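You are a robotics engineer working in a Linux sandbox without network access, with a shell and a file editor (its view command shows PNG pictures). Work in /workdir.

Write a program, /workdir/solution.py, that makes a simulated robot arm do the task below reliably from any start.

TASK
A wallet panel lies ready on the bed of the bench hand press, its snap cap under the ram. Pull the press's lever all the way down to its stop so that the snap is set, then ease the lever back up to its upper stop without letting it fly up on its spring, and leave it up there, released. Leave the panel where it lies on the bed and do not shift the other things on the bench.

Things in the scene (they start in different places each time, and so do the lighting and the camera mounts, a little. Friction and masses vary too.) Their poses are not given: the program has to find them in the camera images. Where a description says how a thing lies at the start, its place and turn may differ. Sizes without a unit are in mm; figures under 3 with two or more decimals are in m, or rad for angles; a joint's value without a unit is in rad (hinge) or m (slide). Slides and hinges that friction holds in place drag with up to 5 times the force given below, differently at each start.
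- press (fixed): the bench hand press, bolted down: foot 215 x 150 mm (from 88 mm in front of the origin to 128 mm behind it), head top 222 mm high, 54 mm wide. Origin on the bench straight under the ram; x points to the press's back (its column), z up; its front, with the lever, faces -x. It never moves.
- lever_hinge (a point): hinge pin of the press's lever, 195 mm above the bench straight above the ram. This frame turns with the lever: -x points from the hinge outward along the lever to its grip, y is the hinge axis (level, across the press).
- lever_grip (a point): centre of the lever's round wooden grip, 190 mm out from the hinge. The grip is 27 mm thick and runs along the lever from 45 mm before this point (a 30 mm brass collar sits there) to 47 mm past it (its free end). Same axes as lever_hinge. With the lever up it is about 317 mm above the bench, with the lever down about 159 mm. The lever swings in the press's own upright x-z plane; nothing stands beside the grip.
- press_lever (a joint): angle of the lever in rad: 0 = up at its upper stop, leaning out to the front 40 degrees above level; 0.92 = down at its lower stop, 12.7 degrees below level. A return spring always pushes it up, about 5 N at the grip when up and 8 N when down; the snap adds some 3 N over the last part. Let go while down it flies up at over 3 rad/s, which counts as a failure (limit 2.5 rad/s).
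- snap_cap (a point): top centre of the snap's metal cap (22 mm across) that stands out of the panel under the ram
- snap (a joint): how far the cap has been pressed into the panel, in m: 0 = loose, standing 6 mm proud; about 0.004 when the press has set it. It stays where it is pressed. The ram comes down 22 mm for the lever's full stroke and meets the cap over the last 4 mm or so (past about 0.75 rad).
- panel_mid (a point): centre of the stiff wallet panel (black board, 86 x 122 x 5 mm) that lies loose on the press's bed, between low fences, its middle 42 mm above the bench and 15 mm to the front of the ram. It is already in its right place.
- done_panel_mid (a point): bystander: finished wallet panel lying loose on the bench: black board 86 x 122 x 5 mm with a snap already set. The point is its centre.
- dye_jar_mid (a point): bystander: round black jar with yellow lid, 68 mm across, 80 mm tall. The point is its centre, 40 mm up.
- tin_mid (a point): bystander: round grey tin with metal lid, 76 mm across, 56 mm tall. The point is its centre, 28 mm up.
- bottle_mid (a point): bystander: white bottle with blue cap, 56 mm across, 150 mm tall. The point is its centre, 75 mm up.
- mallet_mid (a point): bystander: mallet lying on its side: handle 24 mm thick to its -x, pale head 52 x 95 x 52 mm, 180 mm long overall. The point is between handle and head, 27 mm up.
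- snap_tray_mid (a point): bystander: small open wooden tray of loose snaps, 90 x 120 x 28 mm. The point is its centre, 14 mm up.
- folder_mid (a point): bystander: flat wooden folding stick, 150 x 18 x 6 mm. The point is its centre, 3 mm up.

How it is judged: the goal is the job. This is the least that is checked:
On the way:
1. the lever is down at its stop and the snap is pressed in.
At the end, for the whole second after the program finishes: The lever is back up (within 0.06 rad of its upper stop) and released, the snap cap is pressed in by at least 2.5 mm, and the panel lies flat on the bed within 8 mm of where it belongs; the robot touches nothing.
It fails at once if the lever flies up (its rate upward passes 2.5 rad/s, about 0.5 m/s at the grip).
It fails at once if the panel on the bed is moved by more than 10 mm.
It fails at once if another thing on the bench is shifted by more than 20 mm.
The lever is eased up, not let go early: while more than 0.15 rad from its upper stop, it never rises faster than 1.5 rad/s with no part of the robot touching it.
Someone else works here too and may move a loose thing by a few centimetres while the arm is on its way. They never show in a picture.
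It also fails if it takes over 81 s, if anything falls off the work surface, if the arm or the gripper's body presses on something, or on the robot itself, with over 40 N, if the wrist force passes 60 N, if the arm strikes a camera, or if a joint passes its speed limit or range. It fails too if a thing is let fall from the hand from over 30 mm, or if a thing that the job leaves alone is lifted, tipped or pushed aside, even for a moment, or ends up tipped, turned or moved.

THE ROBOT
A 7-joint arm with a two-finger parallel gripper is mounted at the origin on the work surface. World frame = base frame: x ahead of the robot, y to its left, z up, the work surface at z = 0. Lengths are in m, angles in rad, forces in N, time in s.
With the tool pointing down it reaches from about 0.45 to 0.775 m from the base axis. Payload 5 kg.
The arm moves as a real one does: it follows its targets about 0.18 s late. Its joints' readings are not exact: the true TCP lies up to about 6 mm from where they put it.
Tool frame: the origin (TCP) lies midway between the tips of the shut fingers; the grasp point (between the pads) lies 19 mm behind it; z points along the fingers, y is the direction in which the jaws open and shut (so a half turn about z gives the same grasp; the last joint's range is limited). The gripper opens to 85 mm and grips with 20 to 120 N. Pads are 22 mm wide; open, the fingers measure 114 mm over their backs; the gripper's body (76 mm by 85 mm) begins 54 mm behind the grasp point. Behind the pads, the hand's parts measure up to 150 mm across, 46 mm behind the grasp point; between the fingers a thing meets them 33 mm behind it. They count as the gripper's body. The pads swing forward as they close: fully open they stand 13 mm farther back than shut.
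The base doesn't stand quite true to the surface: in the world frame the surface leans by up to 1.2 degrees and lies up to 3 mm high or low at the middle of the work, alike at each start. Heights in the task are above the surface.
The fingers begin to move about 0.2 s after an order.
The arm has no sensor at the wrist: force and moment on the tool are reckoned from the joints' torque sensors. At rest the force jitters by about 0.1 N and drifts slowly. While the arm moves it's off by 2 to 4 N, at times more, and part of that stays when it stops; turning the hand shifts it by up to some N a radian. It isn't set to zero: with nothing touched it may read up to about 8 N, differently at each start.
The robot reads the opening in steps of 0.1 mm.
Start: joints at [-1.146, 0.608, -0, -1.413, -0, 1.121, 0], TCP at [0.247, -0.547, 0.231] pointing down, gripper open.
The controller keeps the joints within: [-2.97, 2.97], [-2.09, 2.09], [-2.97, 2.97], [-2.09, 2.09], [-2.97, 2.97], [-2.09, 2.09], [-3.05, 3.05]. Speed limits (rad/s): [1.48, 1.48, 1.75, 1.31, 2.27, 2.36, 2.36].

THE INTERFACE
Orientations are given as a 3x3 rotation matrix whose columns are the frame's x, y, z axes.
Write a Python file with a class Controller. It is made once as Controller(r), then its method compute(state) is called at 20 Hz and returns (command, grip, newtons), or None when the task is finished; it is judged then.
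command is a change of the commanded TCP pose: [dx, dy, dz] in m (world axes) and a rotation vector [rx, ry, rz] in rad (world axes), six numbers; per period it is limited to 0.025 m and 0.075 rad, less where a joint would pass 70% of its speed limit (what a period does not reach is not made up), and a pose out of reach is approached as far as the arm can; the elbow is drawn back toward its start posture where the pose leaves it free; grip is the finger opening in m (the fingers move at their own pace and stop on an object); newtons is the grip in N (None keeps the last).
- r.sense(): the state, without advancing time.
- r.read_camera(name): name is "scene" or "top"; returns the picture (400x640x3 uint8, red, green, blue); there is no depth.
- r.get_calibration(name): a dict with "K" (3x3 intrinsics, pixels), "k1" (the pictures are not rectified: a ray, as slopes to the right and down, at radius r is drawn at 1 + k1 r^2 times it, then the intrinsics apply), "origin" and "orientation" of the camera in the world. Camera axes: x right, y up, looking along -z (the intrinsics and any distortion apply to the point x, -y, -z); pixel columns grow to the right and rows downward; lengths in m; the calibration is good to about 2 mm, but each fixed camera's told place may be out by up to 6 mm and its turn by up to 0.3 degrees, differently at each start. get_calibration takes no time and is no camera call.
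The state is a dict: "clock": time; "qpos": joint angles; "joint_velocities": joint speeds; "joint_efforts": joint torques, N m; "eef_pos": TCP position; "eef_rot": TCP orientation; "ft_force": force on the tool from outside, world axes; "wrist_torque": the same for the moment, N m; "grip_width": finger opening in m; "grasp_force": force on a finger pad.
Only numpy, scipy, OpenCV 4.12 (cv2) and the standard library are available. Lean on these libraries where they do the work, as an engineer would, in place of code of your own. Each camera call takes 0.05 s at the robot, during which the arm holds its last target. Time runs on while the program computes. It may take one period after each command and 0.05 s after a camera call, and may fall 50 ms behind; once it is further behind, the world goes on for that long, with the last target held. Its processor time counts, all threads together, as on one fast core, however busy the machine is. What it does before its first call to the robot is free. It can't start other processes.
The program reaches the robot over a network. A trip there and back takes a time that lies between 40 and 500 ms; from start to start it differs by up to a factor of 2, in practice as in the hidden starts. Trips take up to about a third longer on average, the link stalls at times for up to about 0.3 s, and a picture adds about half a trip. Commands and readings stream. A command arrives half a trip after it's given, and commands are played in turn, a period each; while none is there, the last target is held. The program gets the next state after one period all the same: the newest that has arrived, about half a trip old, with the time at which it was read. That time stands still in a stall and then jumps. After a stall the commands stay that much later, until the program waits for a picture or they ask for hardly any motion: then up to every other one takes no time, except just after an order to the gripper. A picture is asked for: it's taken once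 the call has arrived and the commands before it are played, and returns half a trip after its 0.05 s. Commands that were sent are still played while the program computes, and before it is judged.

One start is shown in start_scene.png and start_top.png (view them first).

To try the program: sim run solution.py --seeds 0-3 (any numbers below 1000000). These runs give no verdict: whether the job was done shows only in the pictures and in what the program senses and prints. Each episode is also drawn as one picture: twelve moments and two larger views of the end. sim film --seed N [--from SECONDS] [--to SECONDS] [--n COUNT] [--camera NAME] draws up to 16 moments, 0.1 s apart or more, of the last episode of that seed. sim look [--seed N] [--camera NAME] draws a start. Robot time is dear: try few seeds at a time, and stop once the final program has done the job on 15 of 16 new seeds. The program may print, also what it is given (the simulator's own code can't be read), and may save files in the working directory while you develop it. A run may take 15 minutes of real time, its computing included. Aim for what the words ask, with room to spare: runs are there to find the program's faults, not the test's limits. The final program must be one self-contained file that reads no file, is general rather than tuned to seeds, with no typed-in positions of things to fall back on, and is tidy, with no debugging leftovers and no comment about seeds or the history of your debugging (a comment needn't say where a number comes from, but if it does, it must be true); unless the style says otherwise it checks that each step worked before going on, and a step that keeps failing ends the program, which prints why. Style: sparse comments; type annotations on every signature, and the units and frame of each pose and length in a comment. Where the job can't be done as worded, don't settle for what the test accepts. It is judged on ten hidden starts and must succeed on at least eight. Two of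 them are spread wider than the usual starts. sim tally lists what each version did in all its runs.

```bash
cd /workdir; ls -la; sim --help; sim run --help; nproc; python3 -V
```

View /workdir/start_scene.png

View /workdir/start_top.png

```text
total 636
drwxr-xr-x  3 agent agent   4096 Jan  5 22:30 .
drwxr-xr-x 23 root  root    4096 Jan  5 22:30 ..
drwxr-xr-x  2 agent agent   4096 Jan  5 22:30 pics
-rw-r--r--  1 agent agent 320913 Jan  1  1970 start_scene.png
-rw-r--r--  1 agent agent 313182 Jan  1  1970 start_top.png
usage: sim [-h] {run,look,film,tally} ...

positional arguments:
  {run,look,film,tally}

options:
  -h, --help            show this help message and exit
usage: sim run [-h] [--seeds SEEDS] [--film] program

positional arguments:
  program

options:
  -h, --help     show this help message and exit
  --seeds SEEDS
  --film
4
Python 3.13.15
```

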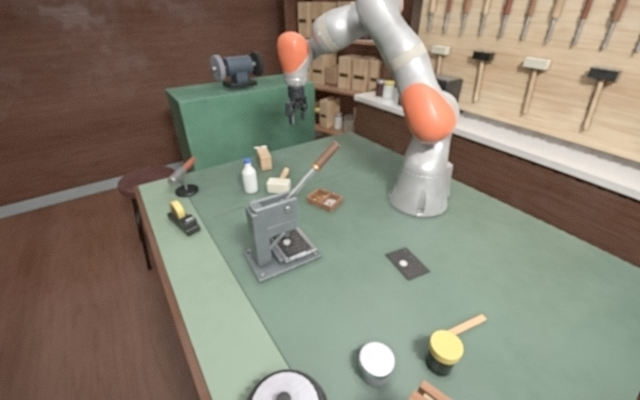

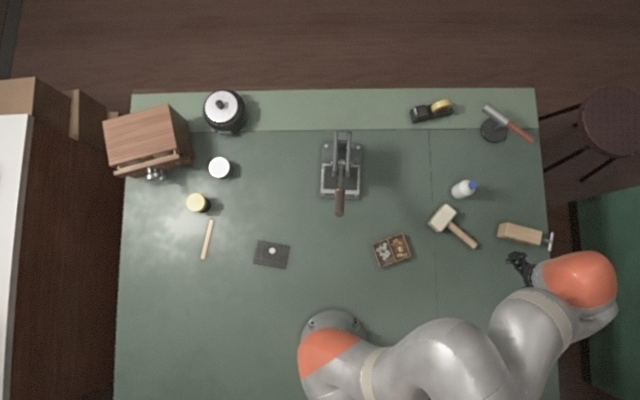

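```bash
cd /workdir; sim look --help; sim film --help; mkdir -p data; cat > grab.py <<'E'
import numpy as np, cv2, pickle, os, time
class Controller:
    def __init__(s, r):
        s.r=r
    def compute(s, st):
        r=s.r
        d={'st':st}
        for n in('scene','top'):
            d[n]=r.read_camera(n); d[n+'_cal']=r.get_calibration(n); print(r.sense()['clock'])
        k=len(os.listdir('/workdir/data'))
        pickle.dump(d,open('/workdir/data/%s.pkl'%str(d['top_cal']['origin'][0])[-8:],'wb'))
        print(str(d['top_cal']['origin'][0])[-8:],st,d['scene_cal'],d['top_cal'])
        return None
E
time sim run grab.py --seeds 0-1; ls data pics; sim look --seed 5
```

```text
usage: sim look [-h] [--seed SEED] [--camera CAMERA]

options:
  -h, --help       show this help message and exit
  --seed SEED
  --camera CAMERA
usage: sim film [-h] [--seed SEED] [--from START] [--to STOP] [--n N]
                [--camera CAMERA]

options:
  -h, --help       show this help message and exit
  --seed SEED
  --from START
  --to STOP
  --n N
  --camera CAMERA
seed 0: ran (2.2 s)
  peaks (forces smoothed over 0.04 s; joint_speed as a share of its limit): {'wrist_N': 0.03, 'joint_speed': 0.0}
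  printed:
    0.2667
    0.775
    59968252 {'clock': 0.0, 'qpos': array([-1.14600112e+00,  6.07799398e-01,  2.25840442e-06, -1.41319922e+00,
            4.93814811e-08,  1.12059792e+00,  1.92714894e-06]), 'joint_velocities': array([-1.43850270e-03, -1.76582469e-04, -7.32164955e-04,  6.20070766e-04,
            4.05353787e-04,  2.04791717e-03,  9.24005655e-05]), 'joint_efforts': array([ -0.64786948, -59.95349679,  -1.38608455,  24.62484977,
            -1.11460171,  -0.10636868,   0.07672703]), 'eef_pos': array([ 0.24727703, -0.54666303,  0.23132173]), 'eef_rot': array([[ 4.12134117e-01, -9.11123191e-01, -3.87177711e-07],
           [-9.11123191e-01, -4.12134117e-01,  4.09310913e-06],
           [-3.88889579e-06, -1.33414332e-06, -1.00000000e+00]]), 'ft_force': array([ 1.97106083,  1.40188813, -2.19592646]), 'wrist_torque': array([ 0.21737205, -0.23373333,  0.04521623]), 'grasp_force': 0.0, 'grip_width': 0.08536} {'K': array([[297.00684196,   0.        , 321.22422514],
           [  0.        , 297.00684196, 197.53617844],
           [  0.        ,   0.        ,   1.        ]]), 'k1': -0.04023474707607019, 'origin': array([0.9405848 , 0.64653296, 0.68346379]), 'orientation': array([[-0.80933872, -0.31171453,  0.49780005],
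           [ 0.58733429, -0.43391974,  0.68319257],
           [ 0.00304421,  0.84530924,  0.53426868]])} {'K': array([[366.47579422,   0.        , 327.71252935],
           [  0.        , 366.47579422, 201.65739904],
           [  0.        ,   0.        ,   1.        ]]), 'k1': -0.054029066494689686, 'origin': array([0.31027426, 0.0182989 , 1.32096547]), 'orientation': array([[-0.00722489,  0.98750218, -0.15743966],
           [-0.99974961, -0.00379873,  0.02205178],
           [ 0.02117811,  0.15755956,  0.98728237]])}
seed 1: ran (2.11 s)
  peaks (forces smoothed over 0.04 s; joint_speed as a share of its limit): {'wrist_N': 0.03, 'joint_speed': 0.0}
  printed:
    0.2667
    0.6833
    07948786 {'clock': 0.0, 'qpos': array([-1.14599969e+00,  6.07800701e-01,  2.76622155e-07, -1.41320064e+00,
            4.50811002e-07,  1.12060168e+00, -8.81662687e-07]), 'joint_velocities': array([-0.00126967,  0.00025218,  0.00147052,  0.00161885,  0.00055028,
            0.00117157,  0.00042316]), 'joint_efforts': array([ 1.90073436e+00, -5.89868402e+01,  8.02538764e-01,  2.30495325e+01,
           -3.86975851e-01,  4.12804999e-01, -4.68170744e-02]), 'eef_pos': array([ 0.24727607, -0.54666131,  0.23132044]), 'eef_rot': array([[ 4.12136329e-01, -9.11122191e-01, -3.75782498e-06],
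           [-9.11122191e-01, -4.12136329e-01,  9.67569862e-06],
           [-1.03644799e-05, -5.63869185e-07, -1.00000000e+00]]), 'ft_force': array([-0.45056332, -3.03799616, -0.61215846]), 'wrist_torque': array([-0.02360629,  0.0069691 , -0.06906618]), 'grasp_force': 0.0, 'grip_width': 0.08536} {'K': array([[297.00684196,   0.        , 321.22422514],
           [  0.        , 297.00684196, 197.53617844],
           [  0.        ,   0.        ,   1.        ]]), 'k1': -0.04023474707607019, 'origin': array([0.94351945, 0.62215484, 0.6470901 ]), 'orientation': array([[-7.93690665e-01, -3.16001978e-01,  5.19805615e-01],
           [ 6.08321558e-01, -4.12435999e-01,  6.78116088e-01],
           [ 1.00522520e-04,  8.54423371e-01,  5.19577418e-01]])} {'K': array([[366.47579422,   0.        , 327.71252935],
           [  0.        , 366.47579422, 201.65739904],
           [  0.        ,   0.        ,   1.        ]]), 'k1': -0.054029066494689686, 'origin': array([0.29203767, 0.0289721 , 1.34260856]), 'orientation': array([[-0.02018221,  0.98609547, -0.1649497 ],
           [-0.99966181, -0.01719681,  0.01950709],
           [ 0.01639925,  0.16528761,  0.98610906]])}
2 run
data:
07948786.pkl
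59968252.pkl

pics:
picture: /workdir/pics/look_1.png

real	0m2.939s
user	0m0.027s
sys	0m0.000s
```

```bash
cd /workdir; mv data/59968252.pkl data/s0.pkl; mv data/07948786.pkl data/s1.pkl; sed -i "s/,st,d\['scene_cal'\],d\['top_cal'\])/)/; s/; print(r.sense()\['clock'\])//" grab.py
for i in $(seq 2 15); do sim run grab.py --seeds $i >/dev/null; mv data/[0-9]*.pkl data/s$i.pkl; done; ls data
cat > mont.py <<'E'
import pickle,cv2,numpy as np
for n in('scene','top'):
    ims=[pickle.load(open(f'data/s{i}.pkl','rb'))[n] for i in range(16)]
    ims=[cv2.resize(i[60:330,160:480],None,fx=1.5,fy=1.5,interpolation=cv2.INTER_CUBIC) for i in ims]
    cv2.imwrite(f'pics/m_{n}.png',np.vstack([np.hstack(ims[k:k+4]) for k in range(0,16,4)])[...,::-1])
E
python3 mont.py
```

View /workdir/pics/m_scene.png

View /workdir/pics/m_top.png

```text
s0.pkl
s1.pkl
s10.pkl
s11.pkl
s12.pkl
s13.pkl
s14.pkl
s15.pkl
s2.pkl
s3.pkl
s4.pkl
s5.pkl
s6.pkl
s7.pkl
s8.pkl
s9.pkl
```

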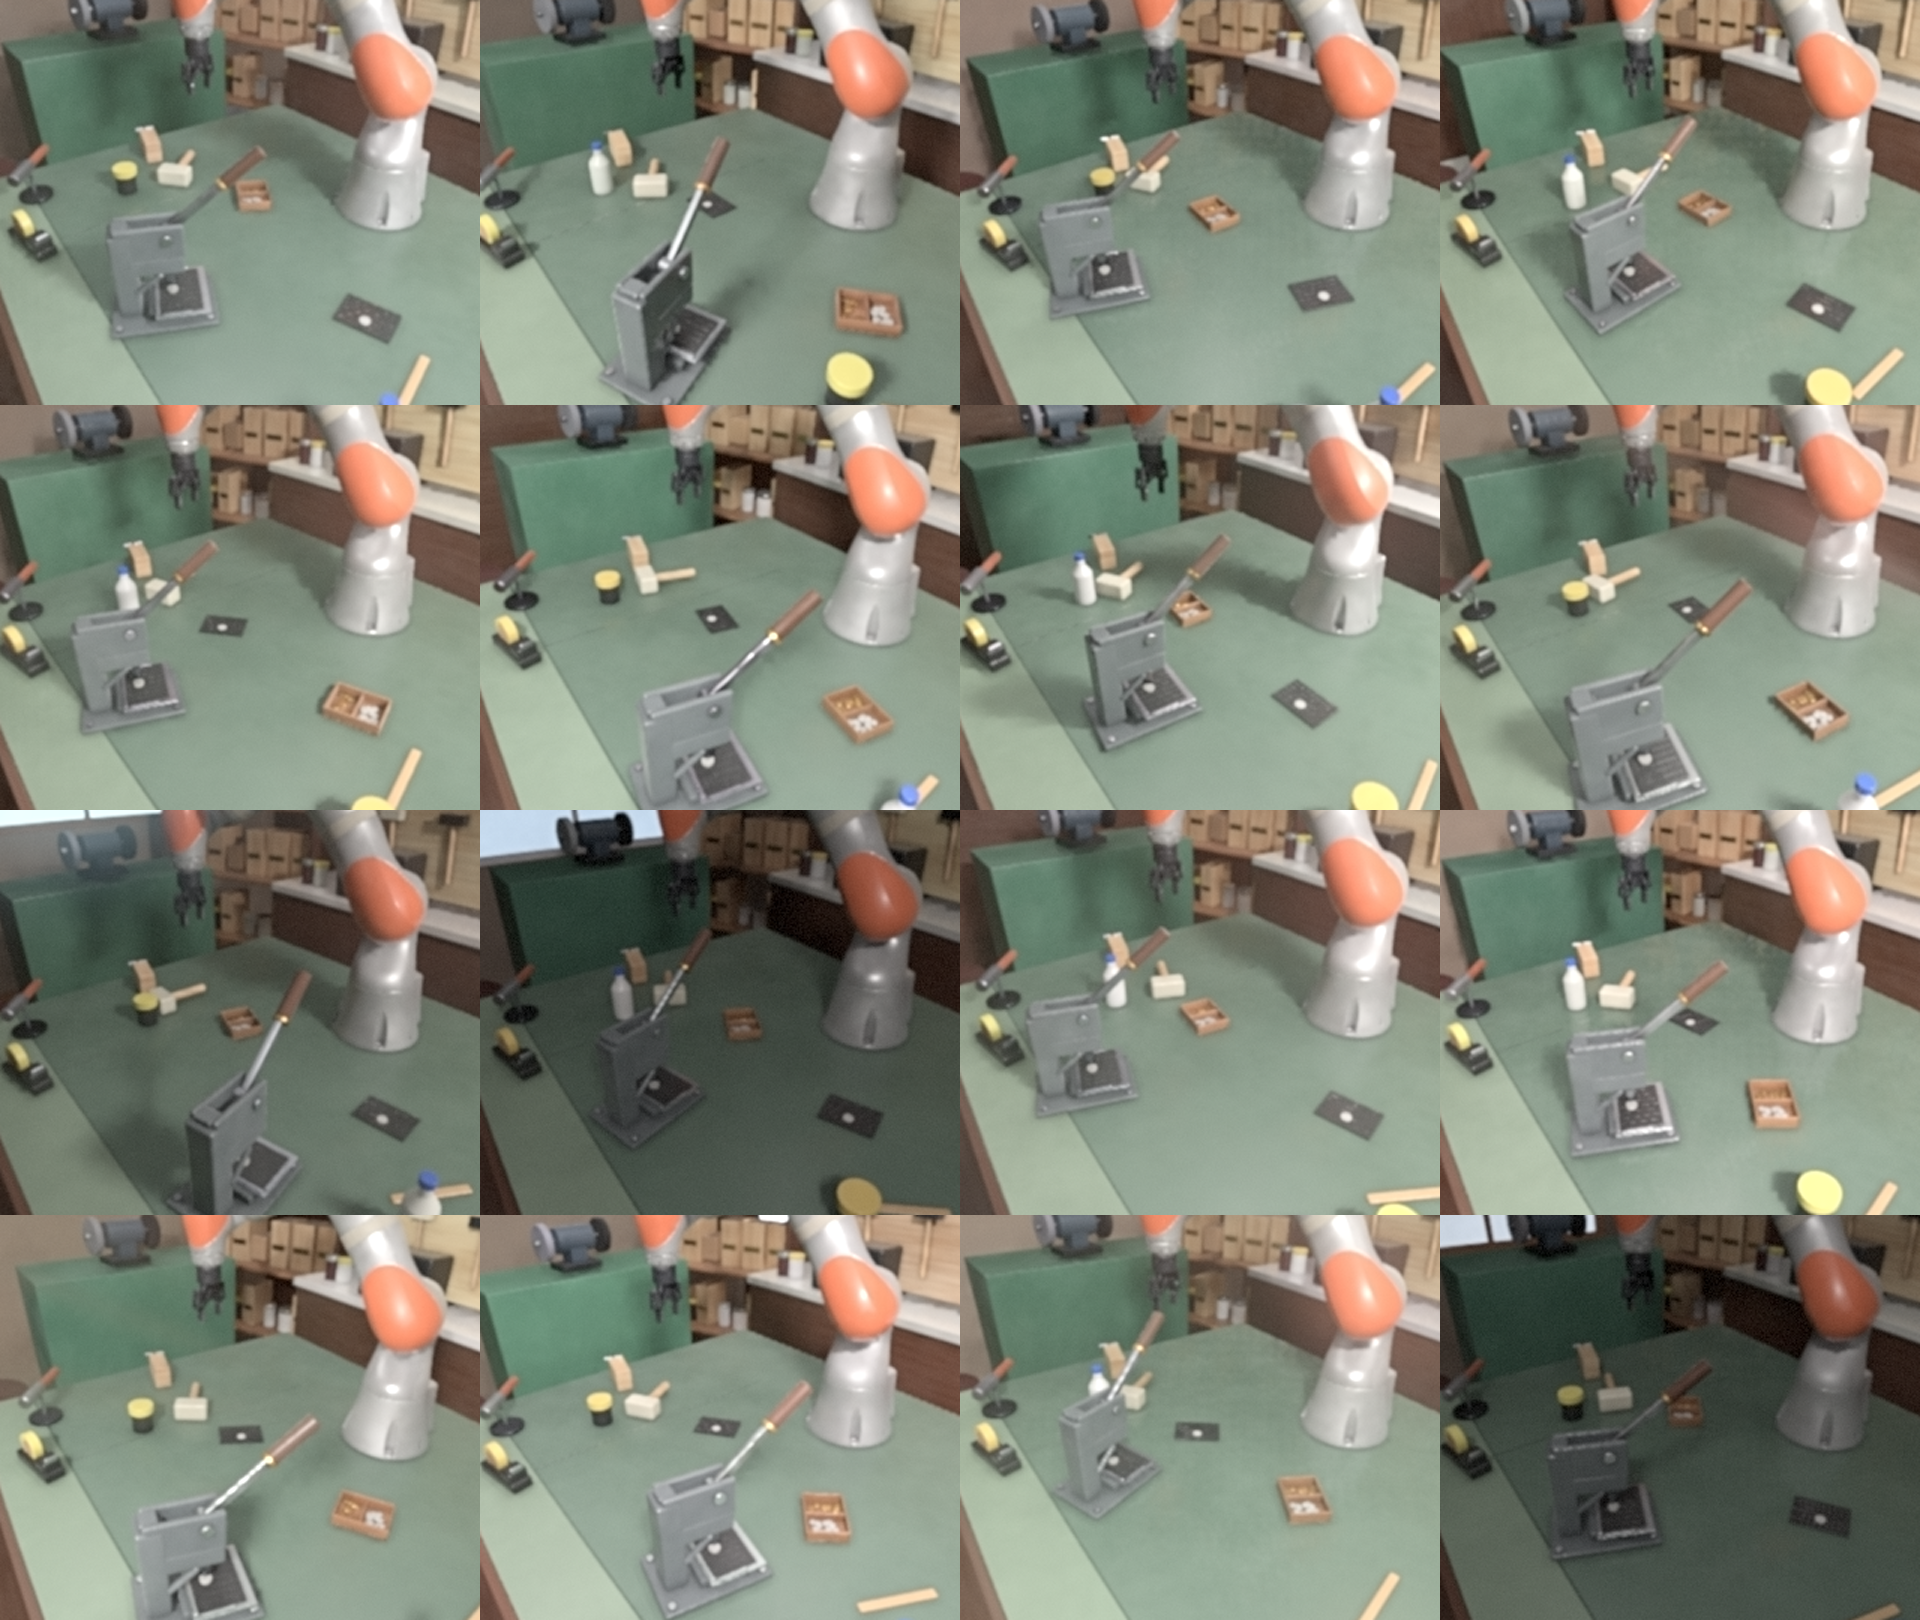

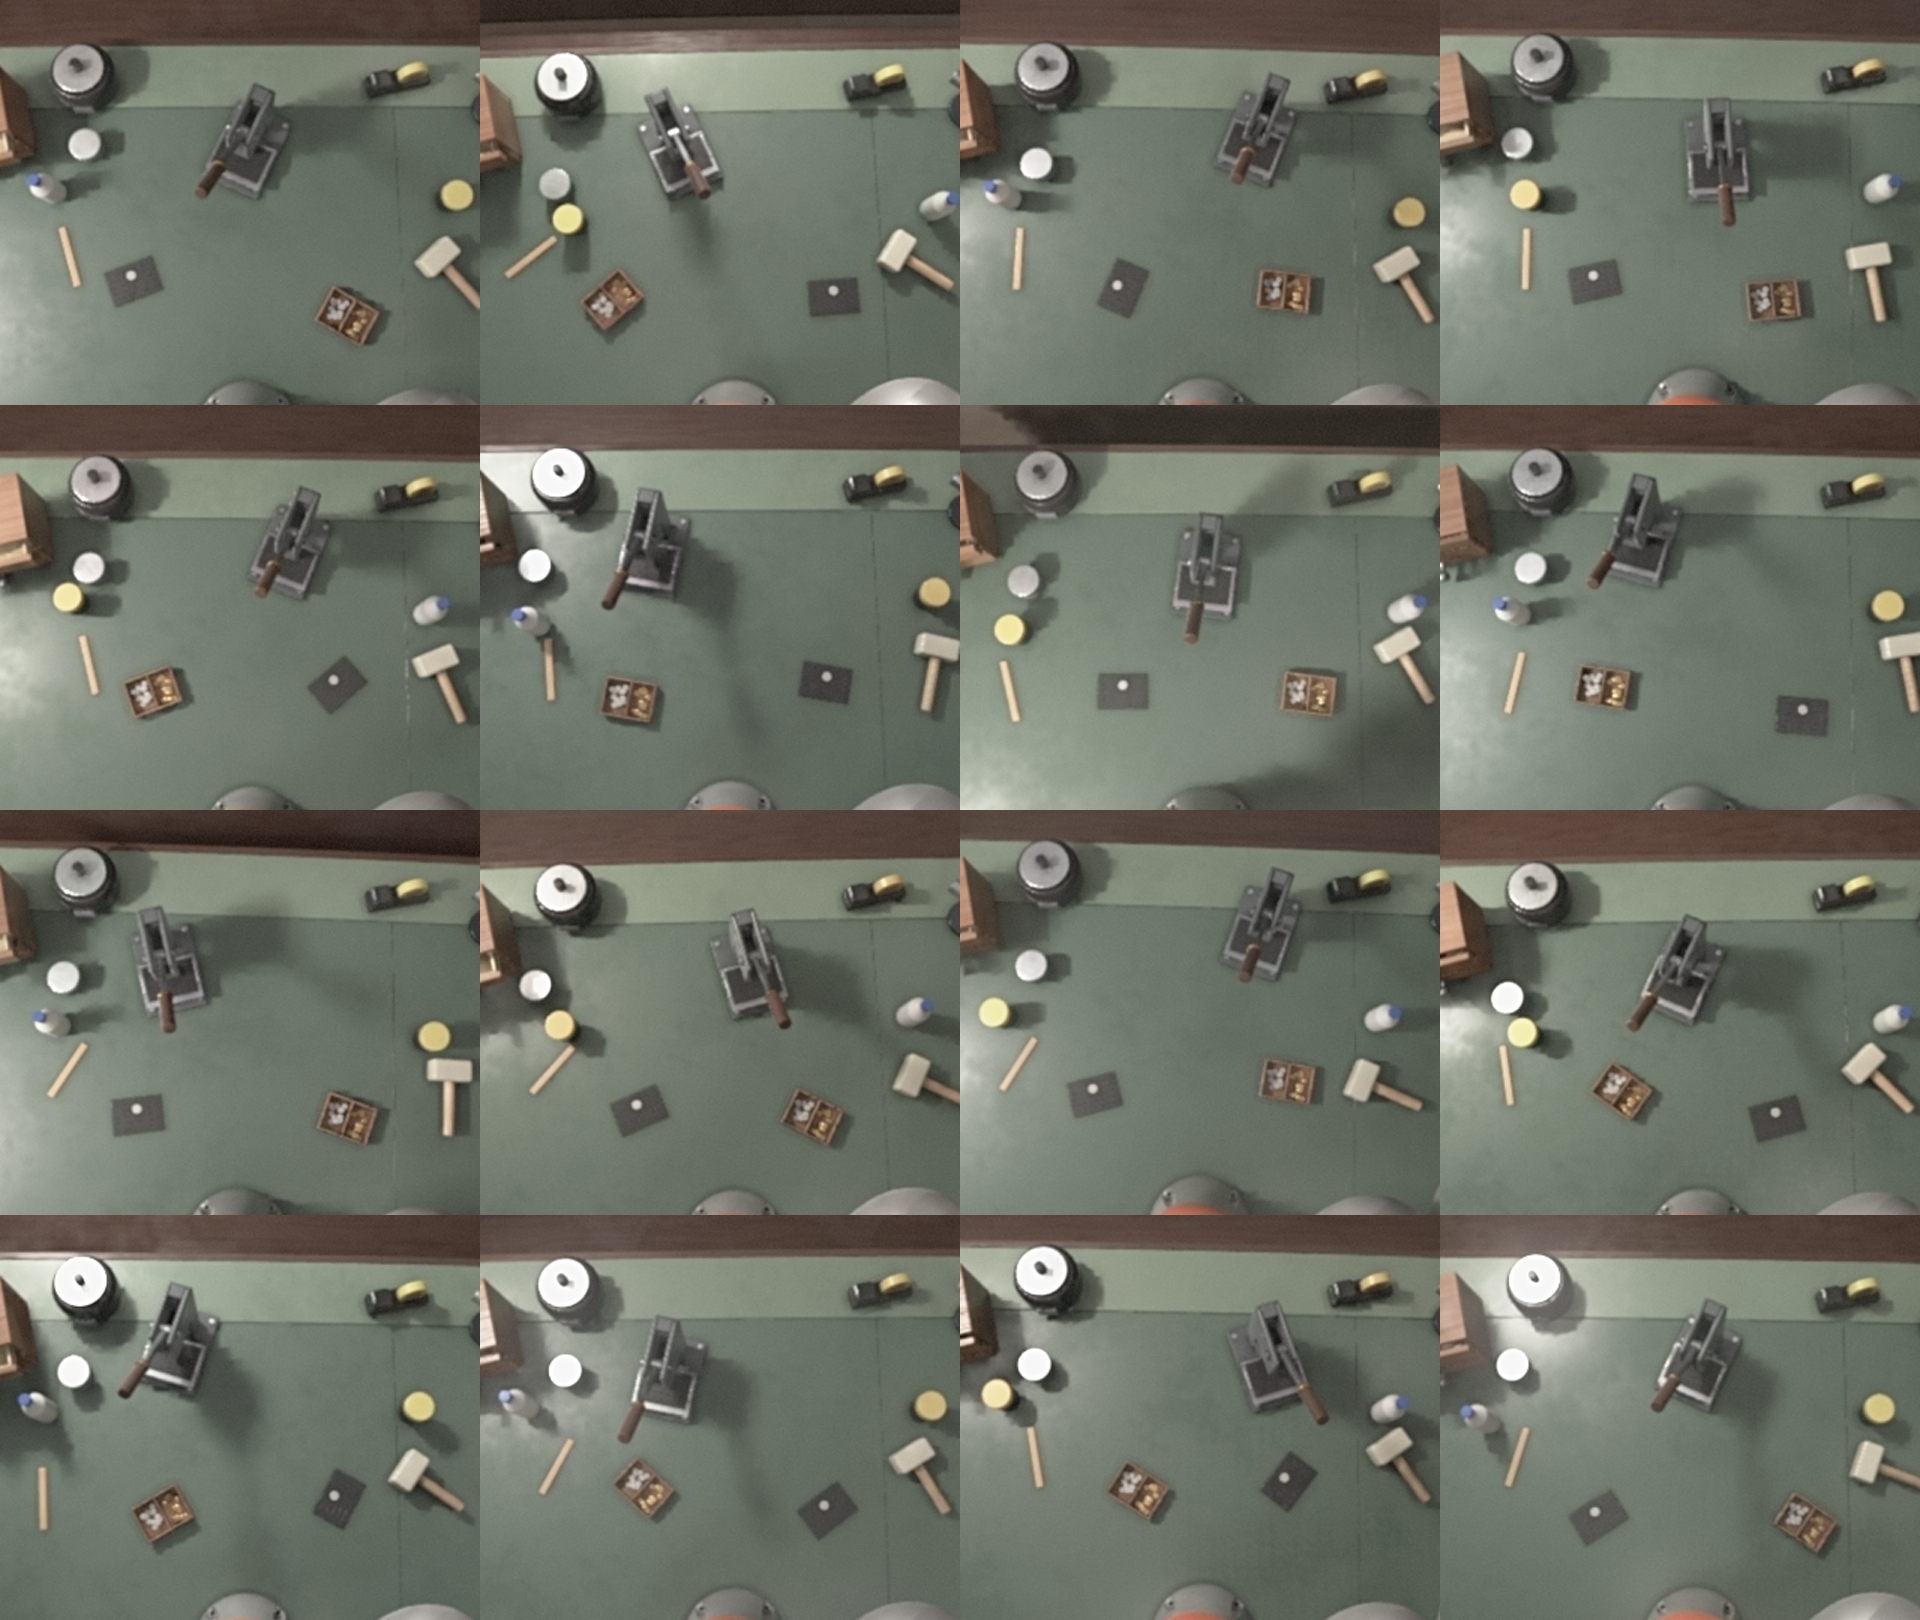

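```bash
cd /workdir; cat > z.py <<'E'
import pickle,cv2,numpy as np
L=lambda i:pickle.load(open(f'data/s{i}.pkl','rb'))
def c(i,n,x,y,h): return cv2.resize(L(i)[n][y-h:y+h,x-h:x+h],(640,640),interpolation=cv2.INTER_CUBIC)
cv2.imwrite('pics/z.png',np.vstack([np.hstack([c(13,'scene',320,245,85),c(7,'scene',300,255,90),c(1,'scene',285,240,100)]),np.hstack([c(13,'top',282,168,50),c(3,'top',345,168,50),c(1,'top',292,155,50)])])[...,::-1])
E
python3 z.py
```

View /workdir/pics/z.png

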